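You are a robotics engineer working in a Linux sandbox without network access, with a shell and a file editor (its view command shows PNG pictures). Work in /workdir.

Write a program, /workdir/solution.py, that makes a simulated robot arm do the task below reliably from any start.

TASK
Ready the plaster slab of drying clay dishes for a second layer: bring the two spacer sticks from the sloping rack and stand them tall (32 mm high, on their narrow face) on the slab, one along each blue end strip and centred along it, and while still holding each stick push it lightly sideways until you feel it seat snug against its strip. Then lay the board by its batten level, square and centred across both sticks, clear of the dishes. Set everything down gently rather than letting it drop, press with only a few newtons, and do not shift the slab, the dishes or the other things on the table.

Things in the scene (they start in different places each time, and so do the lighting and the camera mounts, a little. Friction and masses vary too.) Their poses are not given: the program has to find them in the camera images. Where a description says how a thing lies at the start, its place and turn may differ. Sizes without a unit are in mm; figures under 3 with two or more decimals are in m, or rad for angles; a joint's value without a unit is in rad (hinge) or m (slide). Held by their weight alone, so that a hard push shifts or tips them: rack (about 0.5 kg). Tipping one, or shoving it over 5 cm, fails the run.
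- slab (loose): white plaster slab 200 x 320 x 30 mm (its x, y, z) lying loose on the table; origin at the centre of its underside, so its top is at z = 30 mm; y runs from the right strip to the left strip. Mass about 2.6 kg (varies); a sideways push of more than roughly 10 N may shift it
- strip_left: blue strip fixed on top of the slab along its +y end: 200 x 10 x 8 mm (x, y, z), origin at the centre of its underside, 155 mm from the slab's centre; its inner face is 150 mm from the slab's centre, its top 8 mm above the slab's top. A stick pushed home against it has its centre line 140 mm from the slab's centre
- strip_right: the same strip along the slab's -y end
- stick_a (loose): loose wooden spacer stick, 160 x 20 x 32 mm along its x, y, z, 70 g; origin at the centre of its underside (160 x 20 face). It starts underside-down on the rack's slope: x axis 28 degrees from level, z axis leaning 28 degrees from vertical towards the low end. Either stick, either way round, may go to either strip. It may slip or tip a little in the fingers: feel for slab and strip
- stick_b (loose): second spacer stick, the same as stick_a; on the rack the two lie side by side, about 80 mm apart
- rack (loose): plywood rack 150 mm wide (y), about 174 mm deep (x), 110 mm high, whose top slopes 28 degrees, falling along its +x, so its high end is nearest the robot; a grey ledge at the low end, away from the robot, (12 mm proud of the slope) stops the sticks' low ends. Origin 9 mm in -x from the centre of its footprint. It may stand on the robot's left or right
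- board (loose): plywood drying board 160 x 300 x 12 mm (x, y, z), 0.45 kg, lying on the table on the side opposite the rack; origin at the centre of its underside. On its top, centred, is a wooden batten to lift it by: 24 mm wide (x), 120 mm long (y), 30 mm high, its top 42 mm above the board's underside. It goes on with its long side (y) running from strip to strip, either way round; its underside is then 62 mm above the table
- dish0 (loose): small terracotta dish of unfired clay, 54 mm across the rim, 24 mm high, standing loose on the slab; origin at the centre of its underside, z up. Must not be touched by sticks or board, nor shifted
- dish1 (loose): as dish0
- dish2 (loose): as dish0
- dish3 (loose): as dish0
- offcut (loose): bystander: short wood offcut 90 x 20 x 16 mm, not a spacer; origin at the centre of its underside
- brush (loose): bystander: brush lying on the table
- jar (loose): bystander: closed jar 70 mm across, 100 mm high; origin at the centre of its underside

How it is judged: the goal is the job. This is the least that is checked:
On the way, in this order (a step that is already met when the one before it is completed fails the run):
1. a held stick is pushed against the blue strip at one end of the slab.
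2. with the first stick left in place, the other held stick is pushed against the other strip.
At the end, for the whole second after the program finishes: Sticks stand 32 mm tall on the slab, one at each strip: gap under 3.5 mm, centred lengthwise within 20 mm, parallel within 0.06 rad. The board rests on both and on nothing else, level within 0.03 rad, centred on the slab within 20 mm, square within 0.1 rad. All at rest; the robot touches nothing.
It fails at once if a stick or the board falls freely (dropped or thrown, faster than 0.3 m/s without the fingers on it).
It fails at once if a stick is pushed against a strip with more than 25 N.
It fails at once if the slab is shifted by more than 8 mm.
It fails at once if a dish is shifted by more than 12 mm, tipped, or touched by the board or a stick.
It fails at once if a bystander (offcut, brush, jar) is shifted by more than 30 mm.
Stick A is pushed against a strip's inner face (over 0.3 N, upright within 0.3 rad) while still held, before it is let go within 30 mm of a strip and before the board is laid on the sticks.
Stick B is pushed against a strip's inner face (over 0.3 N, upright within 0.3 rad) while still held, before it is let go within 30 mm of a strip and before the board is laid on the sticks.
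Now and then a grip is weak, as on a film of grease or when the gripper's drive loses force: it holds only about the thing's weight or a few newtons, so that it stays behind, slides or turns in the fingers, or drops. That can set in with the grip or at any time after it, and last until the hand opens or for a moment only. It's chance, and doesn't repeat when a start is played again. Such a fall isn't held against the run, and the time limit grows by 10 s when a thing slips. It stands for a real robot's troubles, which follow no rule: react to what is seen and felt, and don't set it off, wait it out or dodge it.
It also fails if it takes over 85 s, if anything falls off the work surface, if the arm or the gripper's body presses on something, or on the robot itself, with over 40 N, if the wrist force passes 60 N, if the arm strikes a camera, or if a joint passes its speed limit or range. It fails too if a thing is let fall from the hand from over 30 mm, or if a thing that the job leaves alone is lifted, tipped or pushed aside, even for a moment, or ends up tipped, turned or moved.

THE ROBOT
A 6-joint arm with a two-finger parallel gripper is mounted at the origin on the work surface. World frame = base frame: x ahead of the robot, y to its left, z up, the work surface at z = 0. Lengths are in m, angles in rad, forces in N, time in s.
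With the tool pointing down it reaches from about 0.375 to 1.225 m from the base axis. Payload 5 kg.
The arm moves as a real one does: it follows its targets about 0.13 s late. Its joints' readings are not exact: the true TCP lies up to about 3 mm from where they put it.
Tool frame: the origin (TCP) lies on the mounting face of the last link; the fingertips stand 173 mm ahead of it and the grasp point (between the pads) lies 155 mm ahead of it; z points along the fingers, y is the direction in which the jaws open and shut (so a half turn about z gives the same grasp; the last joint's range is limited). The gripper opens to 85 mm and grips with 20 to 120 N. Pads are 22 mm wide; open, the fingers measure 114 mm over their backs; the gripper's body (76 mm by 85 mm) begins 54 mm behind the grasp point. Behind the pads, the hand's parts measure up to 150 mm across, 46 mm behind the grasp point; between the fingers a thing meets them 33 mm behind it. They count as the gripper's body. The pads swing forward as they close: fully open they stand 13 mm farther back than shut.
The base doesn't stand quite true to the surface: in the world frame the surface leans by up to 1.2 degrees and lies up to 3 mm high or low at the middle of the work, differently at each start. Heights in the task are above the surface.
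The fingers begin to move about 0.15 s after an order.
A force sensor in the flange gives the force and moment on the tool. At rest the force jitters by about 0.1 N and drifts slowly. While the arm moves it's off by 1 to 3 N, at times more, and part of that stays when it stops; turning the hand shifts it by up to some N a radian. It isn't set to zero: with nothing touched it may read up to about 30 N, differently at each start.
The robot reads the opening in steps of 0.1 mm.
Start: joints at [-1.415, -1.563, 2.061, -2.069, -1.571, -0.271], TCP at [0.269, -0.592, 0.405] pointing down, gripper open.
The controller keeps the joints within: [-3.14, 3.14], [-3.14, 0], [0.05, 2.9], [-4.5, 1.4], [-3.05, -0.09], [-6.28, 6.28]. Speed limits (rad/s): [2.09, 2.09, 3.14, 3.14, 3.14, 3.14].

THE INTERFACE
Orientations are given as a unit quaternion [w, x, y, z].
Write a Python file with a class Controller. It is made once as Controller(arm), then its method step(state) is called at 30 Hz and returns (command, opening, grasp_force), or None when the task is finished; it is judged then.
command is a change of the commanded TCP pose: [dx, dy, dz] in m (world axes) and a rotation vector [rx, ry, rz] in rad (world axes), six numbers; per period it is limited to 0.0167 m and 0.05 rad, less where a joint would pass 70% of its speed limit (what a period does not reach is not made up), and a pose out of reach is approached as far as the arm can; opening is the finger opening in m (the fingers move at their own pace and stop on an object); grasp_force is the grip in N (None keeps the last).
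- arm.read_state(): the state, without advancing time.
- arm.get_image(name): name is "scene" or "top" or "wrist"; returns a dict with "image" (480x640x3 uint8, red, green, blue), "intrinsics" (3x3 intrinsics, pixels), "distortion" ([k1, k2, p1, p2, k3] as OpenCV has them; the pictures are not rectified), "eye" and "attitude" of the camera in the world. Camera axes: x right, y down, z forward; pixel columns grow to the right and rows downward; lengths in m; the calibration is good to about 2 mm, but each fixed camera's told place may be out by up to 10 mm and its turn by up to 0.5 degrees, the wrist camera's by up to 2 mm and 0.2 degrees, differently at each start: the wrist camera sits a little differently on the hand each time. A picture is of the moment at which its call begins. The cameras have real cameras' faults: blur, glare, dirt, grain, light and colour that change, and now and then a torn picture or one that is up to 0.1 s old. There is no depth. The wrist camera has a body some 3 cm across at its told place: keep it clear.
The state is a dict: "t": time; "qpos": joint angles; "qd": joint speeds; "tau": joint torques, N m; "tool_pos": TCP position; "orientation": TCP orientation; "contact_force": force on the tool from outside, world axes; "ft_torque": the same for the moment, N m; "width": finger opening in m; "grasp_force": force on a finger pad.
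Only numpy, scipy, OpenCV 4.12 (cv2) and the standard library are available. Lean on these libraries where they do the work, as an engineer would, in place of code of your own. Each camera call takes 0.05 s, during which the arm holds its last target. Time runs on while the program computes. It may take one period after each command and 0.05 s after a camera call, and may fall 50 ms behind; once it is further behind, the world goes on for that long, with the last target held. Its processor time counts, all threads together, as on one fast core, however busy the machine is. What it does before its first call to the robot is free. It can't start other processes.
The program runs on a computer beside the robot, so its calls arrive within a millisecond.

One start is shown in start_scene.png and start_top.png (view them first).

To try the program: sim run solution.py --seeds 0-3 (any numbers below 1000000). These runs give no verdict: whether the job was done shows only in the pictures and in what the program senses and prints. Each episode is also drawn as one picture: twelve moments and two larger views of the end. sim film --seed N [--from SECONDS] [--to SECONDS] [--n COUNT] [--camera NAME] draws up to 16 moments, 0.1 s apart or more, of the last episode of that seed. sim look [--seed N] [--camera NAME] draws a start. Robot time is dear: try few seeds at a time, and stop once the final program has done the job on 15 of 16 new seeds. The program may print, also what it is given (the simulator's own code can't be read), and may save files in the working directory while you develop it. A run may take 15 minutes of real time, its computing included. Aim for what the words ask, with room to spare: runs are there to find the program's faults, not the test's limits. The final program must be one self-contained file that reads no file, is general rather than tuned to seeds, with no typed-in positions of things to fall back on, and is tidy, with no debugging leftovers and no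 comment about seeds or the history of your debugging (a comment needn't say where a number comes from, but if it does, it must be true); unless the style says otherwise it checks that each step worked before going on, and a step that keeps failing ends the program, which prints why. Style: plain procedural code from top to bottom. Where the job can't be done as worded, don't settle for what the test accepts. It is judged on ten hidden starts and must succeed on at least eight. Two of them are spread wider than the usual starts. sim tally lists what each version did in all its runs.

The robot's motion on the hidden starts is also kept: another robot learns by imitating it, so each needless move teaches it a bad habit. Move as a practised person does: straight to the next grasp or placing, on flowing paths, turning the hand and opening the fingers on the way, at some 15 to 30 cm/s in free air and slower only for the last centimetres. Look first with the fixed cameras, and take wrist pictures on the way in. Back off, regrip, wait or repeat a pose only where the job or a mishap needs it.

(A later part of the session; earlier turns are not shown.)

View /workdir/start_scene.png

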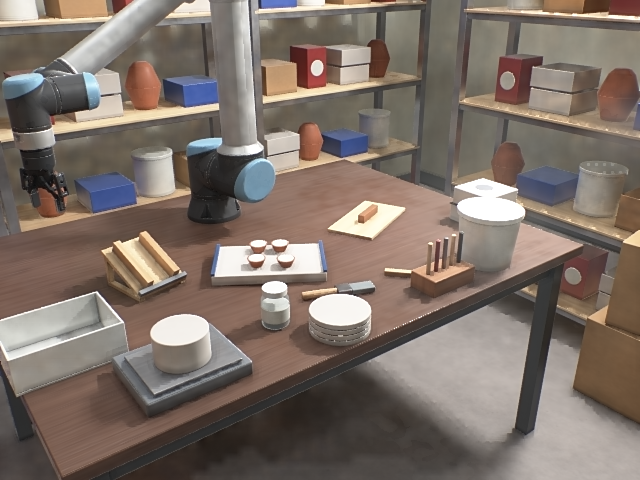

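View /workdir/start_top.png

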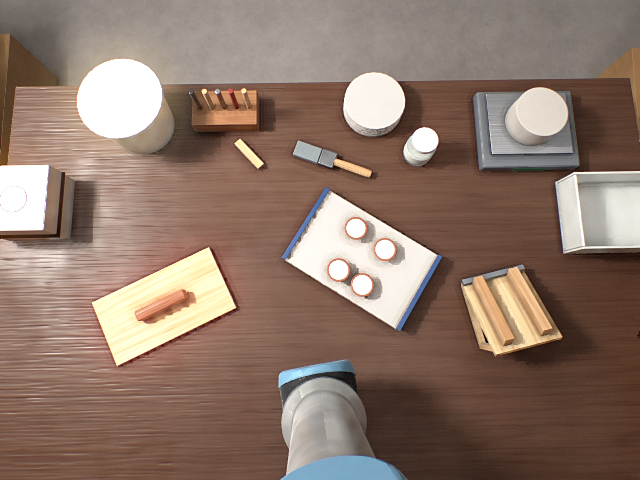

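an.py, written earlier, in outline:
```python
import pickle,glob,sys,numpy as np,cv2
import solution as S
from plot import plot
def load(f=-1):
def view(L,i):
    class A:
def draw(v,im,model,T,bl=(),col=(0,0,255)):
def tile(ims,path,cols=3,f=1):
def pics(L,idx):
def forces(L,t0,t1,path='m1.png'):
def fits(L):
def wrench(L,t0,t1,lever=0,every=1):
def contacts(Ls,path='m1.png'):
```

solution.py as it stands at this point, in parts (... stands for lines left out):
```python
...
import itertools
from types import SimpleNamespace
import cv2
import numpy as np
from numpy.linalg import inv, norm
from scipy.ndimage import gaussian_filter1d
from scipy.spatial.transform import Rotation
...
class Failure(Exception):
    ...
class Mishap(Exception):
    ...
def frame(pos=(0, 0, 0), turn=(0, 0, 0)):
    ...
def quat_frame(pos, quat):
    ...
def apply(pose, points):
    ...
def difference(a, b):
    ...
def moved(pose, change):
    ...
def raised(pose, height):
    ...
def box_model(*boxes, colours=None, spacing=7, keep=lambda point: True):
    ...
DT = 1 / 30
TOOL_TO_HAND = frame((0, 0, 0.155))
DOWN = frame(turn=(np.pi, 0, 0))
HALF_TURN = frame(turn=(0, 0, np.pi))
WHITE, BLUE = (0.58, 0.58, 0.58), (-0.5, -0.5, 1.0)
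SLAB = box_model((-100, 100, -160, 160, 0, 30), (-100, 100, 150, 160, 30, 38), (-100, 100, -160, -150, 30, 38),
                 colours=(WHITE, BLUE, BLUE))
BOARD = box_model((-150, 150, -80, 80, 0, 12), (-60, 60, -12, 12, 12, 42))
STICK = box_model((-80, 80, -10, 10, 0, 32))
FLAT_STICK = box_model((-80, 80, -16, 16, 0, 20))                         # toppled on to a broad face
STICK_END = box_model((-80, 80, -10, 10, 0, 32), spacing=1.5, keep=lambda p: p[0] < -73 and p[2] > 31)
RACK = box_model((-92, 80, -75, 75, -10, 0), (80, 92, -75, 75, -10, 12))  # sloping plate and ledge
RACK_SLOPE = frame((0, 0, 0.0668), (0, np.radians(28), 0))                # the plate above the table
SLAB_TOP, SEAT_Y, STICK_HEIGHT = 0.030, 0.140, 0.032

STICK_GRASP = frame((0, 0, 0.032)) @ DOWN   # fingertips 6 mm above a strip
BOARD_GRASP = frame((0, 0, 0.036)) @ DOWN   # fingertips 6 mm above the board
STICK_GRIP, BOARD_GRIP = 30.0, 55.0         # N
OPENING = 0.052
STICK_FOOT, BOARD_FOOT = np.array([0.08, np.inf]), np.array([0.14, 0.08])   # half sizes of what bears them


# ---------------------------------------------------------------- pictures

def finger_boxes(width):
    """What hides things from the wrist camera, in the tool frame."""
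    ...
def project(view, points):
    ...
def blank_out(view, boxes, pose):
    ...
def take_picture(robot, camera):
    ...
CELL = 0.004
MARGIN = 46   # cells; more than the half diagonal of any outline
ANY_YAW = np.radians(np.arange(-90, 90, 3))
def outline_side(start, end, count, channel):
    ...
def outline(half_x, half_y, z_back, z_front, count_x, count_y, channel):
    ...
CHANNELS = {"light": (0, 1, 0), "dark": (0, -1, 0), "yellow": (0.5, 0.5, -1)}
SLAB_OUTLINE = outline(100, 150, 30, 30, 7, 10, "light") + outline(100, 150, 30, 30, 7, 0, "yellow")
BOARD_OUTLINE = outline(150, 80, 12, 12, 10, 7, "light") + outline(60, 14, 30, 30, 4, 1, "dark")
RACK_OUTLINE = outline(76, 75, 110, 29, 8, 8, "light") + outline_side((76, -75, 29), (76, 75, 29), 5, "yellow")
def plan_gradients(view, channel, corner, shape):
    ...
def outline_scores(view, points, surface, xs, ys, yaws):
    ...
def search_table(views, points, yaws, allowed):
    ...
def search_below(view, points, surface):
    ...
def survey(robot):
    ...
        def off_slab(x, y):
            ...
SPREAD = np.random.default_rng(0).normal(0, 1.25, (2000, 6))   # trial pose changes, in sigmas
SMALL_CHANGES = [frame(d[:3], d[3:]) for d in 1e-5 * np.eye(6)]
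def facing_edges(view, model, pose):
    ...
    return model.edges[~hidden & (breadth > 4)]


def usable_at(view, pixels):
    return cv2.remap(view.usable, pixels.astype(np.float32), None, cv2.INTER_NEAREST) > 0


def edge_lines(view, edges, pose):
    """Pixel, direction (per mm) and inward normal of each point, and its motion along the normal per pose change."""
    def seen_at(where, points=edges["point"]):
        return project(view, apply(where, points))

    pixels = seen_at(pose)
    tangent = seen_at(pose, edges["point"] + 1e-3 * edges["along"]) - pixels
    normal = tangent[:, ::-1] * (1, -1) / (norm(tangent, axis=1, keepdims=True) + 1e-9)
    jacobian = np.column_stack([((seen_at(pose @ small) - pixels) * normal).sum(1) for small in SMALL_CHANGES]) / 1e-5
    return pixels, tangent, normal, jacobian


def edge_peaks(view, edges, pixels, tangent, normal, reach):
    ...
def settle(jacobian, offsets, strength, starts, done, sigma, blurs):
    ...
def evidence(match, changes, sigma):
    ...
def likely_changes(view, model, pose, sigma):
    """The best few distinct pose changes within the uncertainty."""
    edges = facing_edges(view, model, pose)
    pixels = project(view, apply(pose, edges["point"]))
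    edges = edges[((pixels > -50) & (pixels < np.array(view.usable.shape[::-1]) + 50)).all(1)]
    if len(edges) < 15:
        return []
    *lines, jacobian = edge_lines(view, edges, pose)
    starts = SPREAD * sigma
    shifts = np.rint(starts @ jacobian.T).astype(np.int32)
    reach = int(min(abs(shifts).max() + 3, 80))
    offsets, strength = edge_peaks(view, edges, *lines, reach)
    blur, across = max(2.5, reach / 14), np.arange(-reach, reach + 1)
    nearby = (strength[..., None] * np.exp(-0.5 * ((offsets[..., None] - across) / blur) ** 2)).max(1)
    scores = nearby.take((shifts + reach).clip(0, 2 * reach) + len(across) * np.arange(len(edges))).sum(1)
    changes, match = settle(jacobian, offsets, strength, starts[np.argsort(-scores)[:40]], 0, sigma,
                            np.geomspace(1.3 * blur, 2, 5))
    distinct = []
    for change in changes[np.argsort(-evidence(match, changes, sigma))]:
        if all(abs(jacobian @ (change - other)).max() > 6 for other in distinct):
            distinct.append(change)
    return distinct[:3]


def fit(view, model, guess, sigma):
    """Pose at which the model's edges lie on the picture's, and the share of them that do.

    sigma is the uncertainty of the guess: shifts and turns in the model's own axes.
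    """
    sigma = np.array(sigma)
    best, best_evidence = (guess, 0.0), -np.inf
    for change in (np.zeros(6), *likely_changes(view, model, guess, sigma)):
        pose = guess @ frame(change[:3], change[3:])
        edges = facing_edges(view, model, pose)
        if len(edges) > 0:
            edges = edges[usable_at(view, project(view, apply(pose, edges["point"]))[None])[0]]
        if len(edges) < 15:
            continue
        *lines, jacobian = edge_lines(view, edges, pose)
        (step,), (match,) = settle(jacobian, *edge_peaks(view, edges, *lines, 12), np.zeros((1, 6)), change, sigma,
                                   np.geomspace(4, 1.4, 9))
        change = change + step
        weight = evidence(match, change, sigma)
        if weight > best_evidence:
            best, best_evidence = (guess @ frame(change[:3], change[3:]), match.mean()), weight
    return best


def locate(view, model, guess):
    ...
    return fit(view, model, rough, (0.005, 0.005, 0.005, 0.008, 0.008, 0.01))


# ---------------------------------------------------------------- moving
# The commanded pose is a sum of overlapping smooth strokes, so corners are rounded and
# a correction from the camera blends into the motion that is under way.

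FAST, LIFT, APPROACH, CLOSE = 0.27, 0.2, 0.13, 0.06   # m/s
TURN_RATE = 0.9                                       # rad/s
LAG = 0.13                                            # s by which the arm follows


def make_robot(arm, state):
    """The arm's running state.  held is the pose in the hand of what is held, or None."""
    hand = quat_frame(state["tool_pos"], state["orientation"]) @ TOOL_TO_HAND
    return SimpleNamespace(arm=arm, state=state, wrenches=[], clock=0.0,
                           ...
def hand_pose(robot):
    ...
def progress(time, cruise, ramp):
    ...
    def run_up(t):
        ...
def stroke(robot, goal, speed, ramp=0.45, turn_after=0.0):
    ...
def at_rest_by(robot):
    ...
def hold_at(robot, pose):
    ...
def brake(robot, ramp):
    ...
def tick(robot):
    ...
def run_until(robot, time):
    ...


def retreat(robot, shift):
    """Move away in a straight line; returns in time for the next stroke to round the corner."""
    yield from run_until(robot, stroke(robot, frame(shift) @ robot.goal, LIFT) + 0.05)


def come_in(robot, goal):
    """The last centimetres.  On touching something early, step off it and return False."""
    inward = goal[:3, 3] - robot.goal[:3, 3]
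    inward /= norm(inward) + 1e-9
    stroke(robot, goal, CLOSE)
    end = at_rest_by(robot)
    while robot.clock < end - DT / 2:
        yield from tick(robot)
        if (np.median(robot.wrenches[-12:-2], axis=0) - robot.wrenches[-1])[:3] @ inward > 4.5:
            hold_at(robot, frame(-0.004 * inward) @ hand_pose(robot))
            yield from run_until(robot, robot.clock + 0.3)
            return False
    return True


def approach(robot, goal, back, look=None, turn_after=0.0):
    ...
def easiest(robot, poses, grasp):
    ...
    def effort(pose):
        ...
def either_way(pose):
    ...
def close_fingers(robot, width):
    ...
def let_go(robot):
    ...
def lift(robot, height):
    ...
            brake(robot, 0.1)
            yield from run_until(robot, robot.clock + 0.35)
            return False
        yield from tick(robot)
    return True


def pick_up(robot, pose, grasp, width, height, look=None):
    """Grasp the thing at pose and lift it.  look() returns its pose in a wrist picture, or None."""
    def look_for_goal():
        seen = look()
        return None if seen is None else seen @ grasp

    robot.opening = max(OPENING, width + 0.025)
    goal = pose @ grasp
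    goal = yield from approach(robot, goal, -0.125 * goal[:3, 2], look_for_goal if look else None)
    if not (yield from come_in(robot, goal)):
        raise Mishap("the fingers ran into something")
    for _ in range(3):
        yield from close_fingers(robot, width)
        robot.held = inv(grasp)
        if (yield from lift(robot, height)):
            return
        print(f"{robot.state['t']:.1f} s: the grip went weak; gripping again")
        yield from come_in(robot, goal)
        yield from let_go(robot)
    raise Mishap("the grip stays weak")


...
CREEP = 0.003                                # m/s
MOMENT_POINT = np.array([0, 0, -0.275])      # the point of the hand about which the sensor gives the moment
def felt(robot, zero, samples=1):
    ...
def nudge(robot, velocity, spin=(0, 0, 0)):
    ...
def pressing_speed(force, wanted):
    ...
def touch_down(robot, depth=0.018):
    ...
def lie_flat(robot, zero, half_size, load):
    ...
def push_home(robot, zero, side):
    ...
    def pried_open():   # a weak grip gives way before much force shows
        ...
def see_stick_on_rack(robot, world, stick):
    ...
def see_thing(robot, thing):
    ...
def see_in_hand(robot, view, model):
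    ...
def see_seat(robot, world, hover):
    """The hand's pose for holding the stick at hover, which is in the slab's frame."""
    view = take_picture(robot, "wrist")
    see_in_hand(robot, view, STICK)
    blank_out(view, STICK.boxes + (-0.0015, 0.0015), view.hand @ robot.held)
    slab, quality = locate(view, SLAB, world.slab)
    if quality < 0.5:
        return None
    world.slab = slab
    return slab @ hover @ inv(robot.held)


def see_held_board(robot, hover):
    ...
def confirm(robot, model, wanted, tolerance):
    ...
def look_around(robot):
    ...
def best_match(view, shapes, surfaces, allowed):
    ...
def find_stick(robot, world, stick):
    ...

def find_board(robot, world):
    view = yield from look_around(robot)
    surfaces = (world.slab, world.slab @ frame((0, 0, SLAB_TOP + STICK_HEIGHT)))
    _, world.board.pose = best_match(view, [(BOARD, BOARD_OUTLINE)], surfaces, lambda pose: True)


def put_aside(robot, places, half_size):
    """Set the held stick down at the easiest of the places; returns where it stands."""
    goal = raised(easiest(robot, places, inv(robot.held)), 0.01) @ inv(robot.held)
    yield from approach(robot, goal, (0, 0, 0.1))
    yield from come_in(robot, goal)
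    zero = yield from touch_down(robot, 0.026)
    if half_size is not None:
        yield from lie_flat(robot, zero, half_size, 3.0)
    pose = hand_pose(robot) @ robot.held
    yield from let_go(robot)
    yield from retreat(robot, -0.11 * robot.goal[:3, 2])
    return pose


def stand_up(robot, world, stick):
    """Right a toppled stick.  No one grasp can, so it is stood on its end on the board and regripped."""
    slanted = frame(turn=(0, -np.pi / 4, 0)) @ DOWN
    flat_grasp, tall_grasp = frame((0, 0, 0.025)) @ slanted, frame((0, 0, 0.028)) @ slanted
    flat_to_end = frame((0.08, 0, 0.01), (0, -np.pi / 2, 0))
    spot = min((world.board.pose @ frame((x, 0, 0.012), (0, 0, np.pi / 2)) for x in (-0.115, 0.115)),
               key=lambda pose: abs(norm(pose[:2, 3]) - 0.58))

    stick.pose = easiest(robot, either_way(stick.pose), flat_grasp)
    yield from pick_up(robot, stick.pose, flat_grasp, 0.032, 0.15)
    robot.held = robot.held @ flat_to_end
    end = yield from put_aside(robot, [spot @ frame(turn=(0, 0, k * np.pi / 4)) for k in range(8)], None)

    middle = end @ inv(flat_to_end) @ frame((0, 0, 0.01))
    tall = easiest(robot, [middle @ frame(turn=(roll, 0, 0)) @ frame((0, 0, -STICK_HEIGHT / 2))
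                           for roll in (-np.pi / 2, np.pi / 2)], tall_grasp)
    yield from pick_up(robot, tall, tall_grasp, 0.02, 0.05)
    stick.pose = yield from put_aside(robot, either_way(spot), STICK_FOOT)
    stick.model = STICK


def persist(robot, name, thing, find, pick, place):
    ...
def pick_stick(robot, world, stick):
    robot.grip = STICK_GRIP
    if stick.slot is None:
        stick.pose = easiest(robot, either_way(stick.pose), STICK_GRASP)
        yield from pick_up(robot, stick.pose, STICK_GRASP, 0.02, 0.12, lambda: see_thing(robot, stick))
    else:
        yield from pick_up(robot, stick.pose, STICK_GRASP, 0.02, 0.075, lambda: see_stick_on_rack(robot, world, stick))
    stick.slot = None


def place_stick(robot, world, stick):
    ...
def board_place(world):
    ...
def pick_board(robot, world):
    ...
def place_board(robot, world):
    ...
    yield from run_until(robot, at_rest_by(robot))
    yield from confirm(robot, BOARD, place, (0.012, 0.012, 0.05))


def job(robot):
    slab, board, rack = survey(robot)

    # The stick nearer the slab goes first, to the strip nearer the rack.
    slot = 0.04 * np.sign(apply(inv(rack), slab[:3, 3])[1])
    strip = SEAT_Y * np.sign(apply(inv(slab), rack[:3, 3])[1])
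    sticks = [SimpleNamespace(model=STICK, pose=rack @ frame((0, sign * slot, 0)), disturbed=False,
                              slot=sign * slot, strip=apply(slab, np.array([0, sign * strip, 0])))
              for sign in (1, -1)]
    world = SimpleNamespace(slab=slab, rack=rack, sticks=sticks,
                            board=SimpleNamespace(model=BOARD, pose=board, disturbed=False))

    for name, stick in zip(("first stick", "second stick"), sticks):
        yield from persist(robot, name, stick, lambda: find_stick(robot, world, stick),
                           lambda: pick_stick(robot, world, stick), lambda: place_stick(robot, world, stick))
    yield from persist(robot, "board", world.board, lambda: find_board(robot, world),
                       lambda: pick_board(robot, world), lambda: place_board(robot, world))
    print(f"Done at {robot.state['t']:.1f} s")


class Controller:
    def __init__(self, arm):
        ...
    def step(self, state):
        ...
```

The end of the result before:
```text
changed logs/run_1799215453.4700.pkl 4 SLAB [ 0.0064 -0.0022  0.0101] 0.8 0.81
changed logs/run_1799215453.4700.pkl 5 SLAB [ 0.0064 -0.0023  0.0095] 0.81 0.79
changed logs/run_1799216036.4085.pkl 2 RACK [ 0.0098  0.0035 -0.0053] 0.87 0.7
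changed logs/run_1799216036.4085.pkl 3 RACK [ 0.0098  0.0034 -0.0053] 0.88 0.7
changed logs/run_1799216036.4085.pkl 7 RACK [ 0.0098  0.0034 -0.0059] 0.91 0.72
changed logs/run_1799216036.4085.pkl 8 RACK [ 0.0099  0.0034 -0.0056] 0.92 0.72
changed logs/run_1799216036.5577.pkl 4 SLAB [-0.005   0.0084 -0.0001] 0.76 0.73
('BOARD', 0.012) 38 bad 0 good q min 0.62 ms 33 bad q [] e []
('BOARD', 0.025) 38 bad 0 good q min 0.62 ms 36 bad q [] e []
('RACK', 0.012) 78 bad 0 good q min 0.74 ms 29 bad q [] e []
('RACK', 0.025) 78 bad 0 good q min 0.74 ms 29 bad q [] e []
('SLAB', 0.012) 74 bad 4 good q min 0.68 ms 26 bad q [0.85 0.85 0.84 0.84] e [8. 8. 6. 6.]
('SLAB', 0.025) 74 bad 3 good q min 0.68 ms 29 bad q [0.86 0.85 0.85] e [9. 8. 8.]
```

```bash
cd /workdir; python3 - <<'E'
s=open('solution.py').read()
s=s.replace('''        edges = facing_edges(view, model, pose)
        if len(edges) > 0:
            edges = edges[usable_at(view, project(view, apply(pose, edges["point"]))[None])[0]]
        if len(edges) < 15:
            continue
''','''        edges = visible_edges(view, model, pose)
        if len(edges) < 15:
            continue
''')
s=s.replace('''def edge_lines(''','''def visible_edges(view, model, pose):
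    edges = facing_edges(view, model, pose)
    return edges[usable_at(view, project(view, apply(pose, edges["point"]))[None])[0]] if len(edges) else edges


def edge_lines(''')
s=s.replace('''    slab, quality = locate(view, SLAB, world.slab)
''','''    slab, quality = locate(view, SLAB, world.slab)
    x = visible_edges(view, SLAB, slab)["point"][:, 0]
    if min((x > 0.099).sum(), (x < -0.099).sum()) < 5:   # its height shows only when both long edges do
        slab, quality = fit(view, SLAB, world.slab, (0.012, 0.012, 1e-4, 1e-3, 1e-3, 0.025))
''')
open('solution.py','w').write(s)
E
cat > inj.sh <<'E'
#!/bin/bash
# inj.sh seed nth_grasp delay
cat solution.py rec.py > dev_$1.py; cat >> dev_$1.py <<X
_B2 = Controller
class Controller(_B2):
    n = 0; t0 = None; was = False
    def step(s, st):
        c = super().step(st)
        g = st['grasp_force'] > 10
        if g and not s.was:
            s.n += 1
            if s.n == $2: s.t0 = st['t'] + $3
        s.was = g
        if c is not None and s.t0 is not None and s.t0 <= st['t'] < s.t0 + 0.2:
            return c[0], 0.028, c[2]
        return c
X
sim run dev_$1.py --seeds $1
E
chmod +x inj.sh; ./inj.sh 10 1 1.5; ./inj.sh 11 3 1.2
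```

```text
seed 10: ran (43.1 s, 1.08 s of it while the program computed)
  peaks (forces smoothed over 0.04 s; joint_speed as a share of its limit): {'wrist_N': 8.93, 'joint_speed': 0.25}
  printed:
    log /workdir/logs/run_1799216363.3574.pkl
    6.8 s: first stick: it slipped out of the fingers
    seated 18.8167 [ 1.000e-04 -1.421e-01  2.810e-02] [ 0.    -0.    -0.003]
    seated 30.2333 [-0.      0.1385  0.0304] [0.007 0.019 0.001]
    rests 40.6833 [-0.      0.     -0.0025  0.0031  0.0089  0.    ]
    Done at 41.8 s
seed 10 drawn, picture: /workdir/pics/film_40_10.png
1 run
seed 11: stopped at 23.57 s: the force at the wrist passed 60 N (23.57 s, 0.79 s of it while the program computed)
  peaks (forces smoothed over 0.04 s; joint_speed as a share of its limit): {'wrist_N': 69.83, 'joint_speed': 0.28}
  printed:
    log /workdir/logs/run_1799216412.1544.pkl
    6.8 s: the grip went weak; gripping again
    seated 14.6667 [0.     0.1405 0.0302] [-0.  0. -0.]
    19.9 s: second stick: it slipped out of the fingers
seed 11 drawn, picture: /workdir/pics/film_41_11.png
1 run
```

```bash
cd /workdir; python3 -c "
from an import *
a,b=load(-2),load(-1); print([(i,round(s[1]['t'],2)) for i,s in enumerate(a['shot'])]); fits(b); n=len(b['shot']); tile(pics(a,[4,5,6])+pics(b,[n-3,n-2,n-1]),'m2.png'); forces(b,17,24)
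"; sim film --seed 11 --from 19.3 --to 23.5 --n 12 --camera wrist
```

View /workdir/m2.png

View /workdir/pics/film_41_11.png

```text
[(0, 0.0), (1, 0.05), (2, 3.08), (3, 3.27), (4, 6.72), (5, 8.03), (6, 9.35), (7, 9.53), (8, 12.38), (9, 12.57), (10, 19.48), (11, 20.87), (12, 21.05), (13, 25.17), (14, 25.35), (15, 30.9), (16, 32.45), (17, 32.63), (18, 36.98), (19, 37.17), (20, 41.75)]
2 4.43 RACK      q=0.79 pos [484.7 340.1  57.8] d [12.6  8.7 -3.5] [-0.001 -0.     0.024]
2 4.43 RACK      q=0.80 pos [484.8 340.1  58. ] d [-0.   0.1  0.2] [-0.006 -0.002 -0.   ]
2 4.43 STICK_END q=0.89 pos [468.1 300.4  57.8] d [-0.1 -3.1  0. ] [0. 0. 0.]
3 4.62 RACK      q=0.84 pos [484.5 340.5  57.5] d [-0.2  0.3 -0.6] [-0.001  0.    -0.003]
3 4.62 RACK      q=0.84 pos [484.6 340.6  57.7] d [-0.   0.1  0.2] [-0.005 -0.001 -0.   ]
3 4.62 STICK_END q=0.96 pos [467.7 300.5  57.9] d [-0.2 -0.4  0. ] [-0.  0. -0.]
4 9.57 STICK     q=0.83 pos [521.7 156.6 146.9] d [ 0.9 -0.1  1.2] [ 0.    -0.004 -0.002]
4 9.57 SLAB      q=0.85 pos [519.6  41.   -3. ] d [ 7.7  2.6 -3. ] [-0.     0.    -0.028]
4 9.57 SLAB      q=0.86 pos [519.6  41.   -3.1] d [-0.  -0.  -0.1] [-0.004  0.001 -0.   ]
5 9.75 STICK     q=0.76 pos [520.5 156.5 131.1] d [ 0.8 -0.1  1.1] [ 0.    -0.005 -0.002]
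5 9.75 SLAB      q=0.88 pos [519.3  41.4  -4.8] d [-0.3  0.4 -1.6] [ 0. -0. -0.]
5 9.75 SLAB      q=0.88 pos [519.3  41.4  -4.8] d [ 0. -0.  0.] [ 0.    -0.001 -0.   ]
6 15.33 STICK     q=0.90 pos [516.8 181.6  24.8] d [0.8 0.2 0.1] [-0.    -0.001  0.   ]
7 16.55 RACK      q=0.76 pos [485.8 340.2  59.7] d [0.2 0.1 2.3] [-0.    -0.001  0.002]
7 16.55 RACK      q=0.78 pos [485.8 340.3  59.6] d [-0.   0.1 -0.1] [-0.005 -0.007 -0.   ]
7 16.55 STICK_END q=0.85 pos [503.3 380.6  58.9] d [ 1.   3.9 -0. ] [-0. -0. -0.]
8 16.73 RACK      q=0.87 pos [485.5 340.5  58.8] d [ 0.   0.1 -0.9] [-0.     0.    -0.001]
8 16.73 RACK      q=0.87 pos [485.5 340.6  58.7] d [ 0.   0.  -0.1] [-0.001  0.003 -0.   ]
8 16.73 STICK_END q=0.97 pos [502.4 381.3  58.4] d [ 0.2  0.2 -0. ] [-0.  0. -0.]
9 21.15 STICK     q=0.79 pos [510.2 221.5  -5.8] d [ 2.   1.1 -0.3] [-0.001 -0.001  0.026]
9 21.15 STICK     q=0.67 pos [504.5 218.5  19.9] d [-4.8  0.6 -5.3] [0.002 0.01  0.046]
9 21.15 STICK     q=0.79 pos [509.8 221.6  -6.3] d [ 1.7  1.  -0.8] [-0.003  0.013 -0.019]
9 21.15 FLAT_STICK q=0.46 pos [595.7 122.9 -37.3] d [-5.2 -0.3 -0.5] [ 0.003 -0.    -0.002]
9 21.15 STICK     q=0.66 pos [504.5 217.9  21.4] d [ 0.   1.5 -3.9] [0.001 0.008 0.045]
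9 21.15 STICK     q=0.67 pos [511.8 210.4  20.7] d [-4.6  2.3 -3.9] [-0.027 -0.01   0.027]
9 21.15 FLAT_STICK q=0.56 pos [470.2 276.1  54.8] d [ 3.9 -2.2  1. ] [-0.002  0.002  0.001]
9 21.15 STICK     q=0.67 pos [511.7 211.5  19.1] d [-8.8 -0.4 -5.4] [-0.014 -0.013  0.029]
9 21.15 FLAT_STICK q=0.49 pos [596.5  90.8 -44.8] d [-4.6 -1.4 -1.4] [ 0.003  0.026 -0.038]
9 21.15 FLAT_STICK q=0.62 pos [601.8 111.6  -3.1] d [-1.1 -1.1  2. ] [-0.001  0.009  0.001]
9 21.15 STICK     q=0.58 pos [487.6 203.2  23.4] d [ 2.7 -4.8 -1.2] [-0.003  0.036 -0.039]
9 21.15 STICK     q=0.63 pos [474.7 218.2  -6.1] d [ 2.5  2.5 -0.6] [ 0.004 -0.005  0.024]
10 22.62 STICK     q=0.85 pos [510.5 220.9  -2.1] d [ 0.2 -0.6  3.8] [ 0.    -0.     0.001]
10 22.62 STICK     q=0.86 pos [510.7 220.9  -1.6] d [ 0.2 -0.   0.5] [ 0.    -0.005 -0.   ]
11 22.81 STICK     q=0.96 pos [510.7 221.1  -2.7] d [ 0.   0.1 -1.1] [ 0.    -0.    -0.002]
11 22.81 STICK     q=0.96 pos [510.8 221.1  -2.5] d [ 0.1 -0.   0.2] [ 0.    -0.003 -0.   ]
picture: /workdir/pics/part_2_11.png
```

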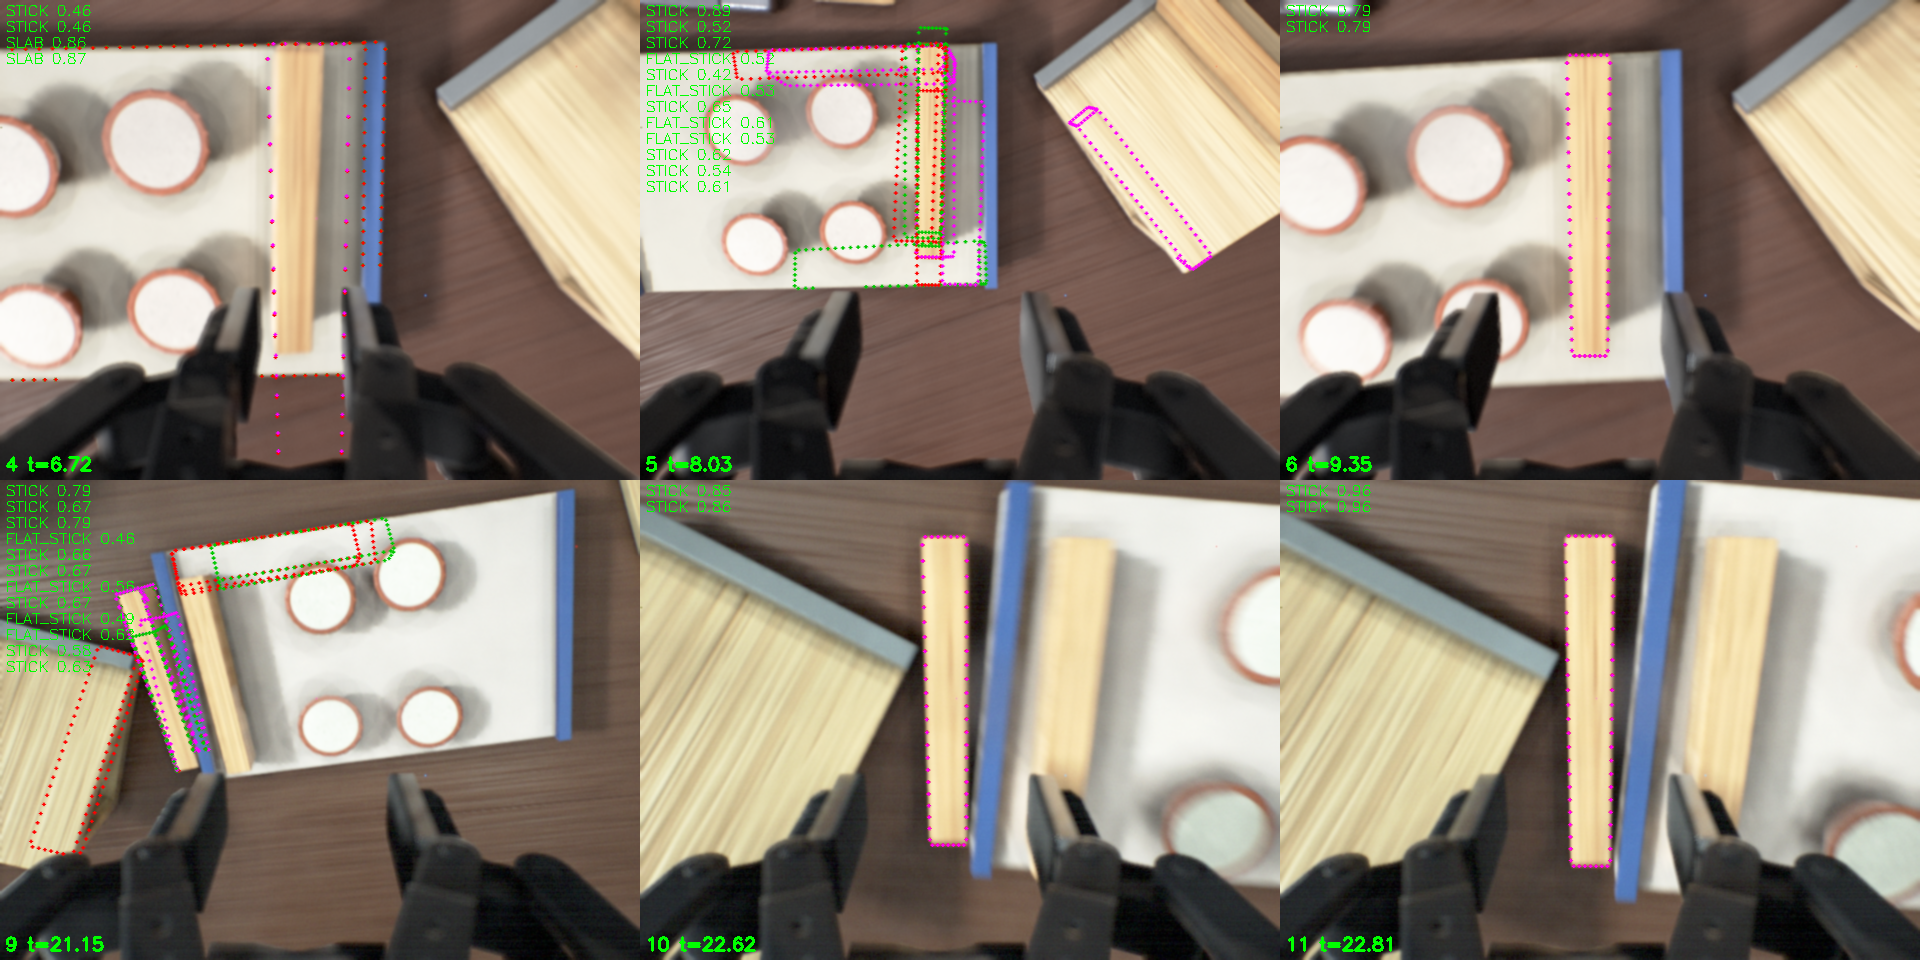

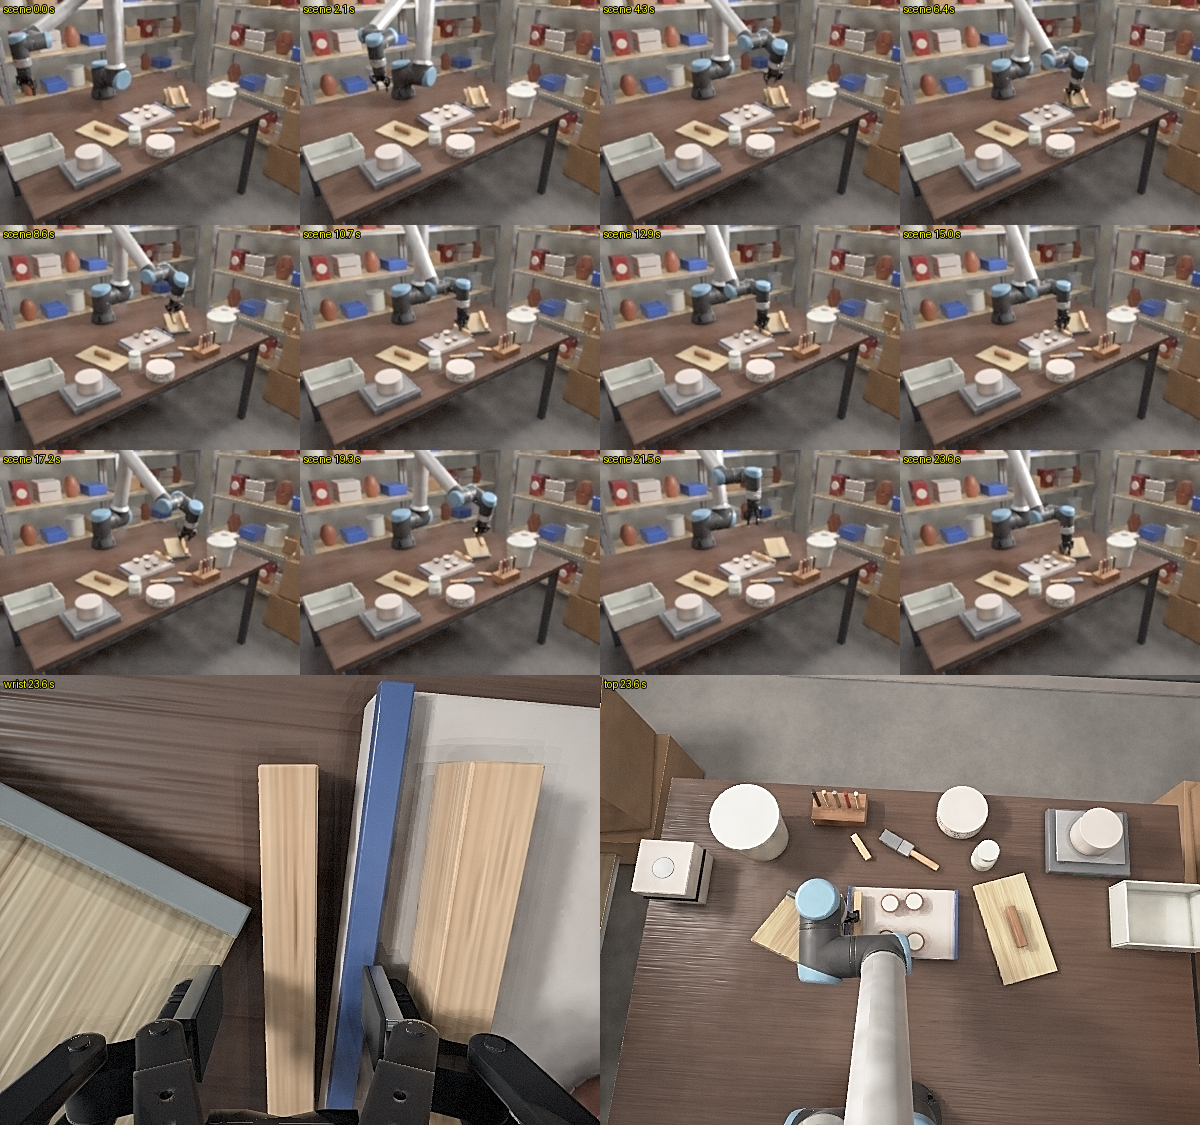

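```bash
cd /workdir; python3 - <<'E'
s=open('solution.py').read()
s=s.replace('''    # The stick nearer the slab goes first, to the strip nearer the rack.
''','''    # The stick nearer the slab goes first, to the far strip, so neither passes over the other.
''').replace("strip = SEAT_Y * np.sign(","strip = -SEAT_Y * np.sign(")
s=s.replace("FAST, LIFT, APPROACH, CLOSE = 0.27, 0.2, 0.13, 0.06   # m/s\nTURN_RATE = 0.9                                       # rad/s\nLAG = 0.13                                            # s by which the arm follows",
"FAST, LIFT, APPROACH, CLOSE, WARY = 0.27, 0.2, 0.13, 0.06, 0.02   # m/s\nTURN_RATE = 0.9   # rad/s\nLAG = 0.13        # s by which the arm follows")
s=s.replace("def come_in(robot, goal):","def come_in(robot, goal, speed=CLOSE):").replace("    stroke(robot, goal, CLOSE)\n","    stroke(robot, goal, speed)\n")
s=s.replace('''def pick_up(robot, pose, grasp, width, height, look=None):
    """Grasp the thing at pose and lift it.  look() returns its pose in a wrist picture, or None."""''','''def pick_up(robot, pose, grasp, width, height, look=None, cramped=False):
    """Grasp the thing at pose and lift it.  look() returns its pose in a wrist picture, or None."""''')
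s=s.replace("robot.opening = max(OPENING, width + 0.025)","robot.opening = width + CRAMPED_PLAY if cramped else OPENING")
s=s.replace('''    if not (yield from come_in(robot, goal)):
        raise Mishap("the fingers ran into something")''','''    if not (yield from come_in(robot, goal, WARY if cramped else CLOSE)):
        raise Mishap("the fingers ran into something")''')
s=s.replace("OPENING = 0.052\n","OPENING, CRAMPED_PLAY = 0.052, 0.012\n")
s=s.replace('''def put_aside(''','''def free_grasp(world, stick, grasp, width):
    """The grasp, moved along a fallen stick if need be, to where the fingers have room."""
    inner = (width + CRAMPED_PLAY) / 2
    fingers = np.array([(x, side * (inner + out), z) for x in (-0.012, 0, 0.012) for side in (-1, 1)
                        for out, z in ((0, 0.018), (0.009, 0.018), (0.005, 0), (0.015, -0.01), (0.03, -0.03))])
    under_rack = RACK.boxes - [(0, 0), (0, 0), (0.1, 0)]
    obstacles = [(SLAB.boxes, world.slab), (under_rack, world.rack), (BOARD.boxes, world.board.pose),
                 *((STICK.boxes, other.pose) for other in world.sticks if other is not stick)]
    for shift in (0, 0.02, -0.02, 0.04, -0.04, 0.06, -0.06):
        shifted = frame((shift, 0, 0)) @ grasp
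        local = [(boxes, apply(inv(pose) @ stick.pose @ shifted, fingers)[:, None]) for boxes, pose in obstacles]
        if not any(((points > boxes[..., 0]) & (points < boxes[..., 1])).all(2).any() for boxes, points in local):
            return shifted
    raise Failure("a stick has fallen where the fingers have no room")


def put_aside(''')
s=s.replace("    yield from pick_up(robot, stick.pose, flat_grasp, 0.032, 0.15)\n","    flat_grasp = free_grasp(world, stick, flat_grasp, 0.032)\n    yield from pick_up(robot, stick.pose, flat_grasp, 0.032, 0.15, cramped=True)\n")
s=s.replace('''        yield from pick_up(robot, stick.pose, STICK_GRASP, 0.02, 0.12, lambda: see_thing(robot, stick))
''','''        grasp = free_grasp(world, stick, STICK_GRASP, 0.02)
        yield from pick_up(robot, stick.pose, grasp, 0.02, 0.12, lambda: see_thing(robot, stick), cramped=True)
''')
open('solution.py','w').write(s)
E
./inj.sh 5 1 1.3;  ./inj.sh 12 1 1.1
```

```text
seed 5: ran (31.67 s, 0.74 s of it while the program computed)
  peaks (forces smoothed over 0.04 s; joint_speed as a share of its limit): {'wrist_N': 3.57, 'joint_speed': 0.66}
  printed:
    log /workdir/logs/run_1799216490.5829.pkl
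    8.3 s: first stick: it slipped out of the fingers
    28.4 s: first stick: the fingers closed to 0 mm, not 20 mm
    Stopped at 30.1 s: a stick has fallen where the fingers have no room
seed 5 drawn, picture: /workdir/pics/film_42_5.png
1 run
seed 12: ran (25.11 s, 1.07 s of it while the program computed)
  peaks (forces smoothed over 0.04 s; joint_speed as a share of its limit): {'wrist_N': 11.96, 'joint_speed': 0.64}
  printed:
    log /workdir/logs/run_1799216528.8036.pkl
    6.2 s: first stick: it slipped out of the fingers
    10.2 s: first stick: the fingers ran into something
    14.7 s: first stick: the fingers ran into something
    19.3 s: first stick: the fingers ran into something
    23.8 s: first stick: the fingers ran into something
    Stopped at 23.8 s: first stick: the fingers ran into something
seed 12 drawn, picture: /workdir/pics/film_43_12.png
1 run
```

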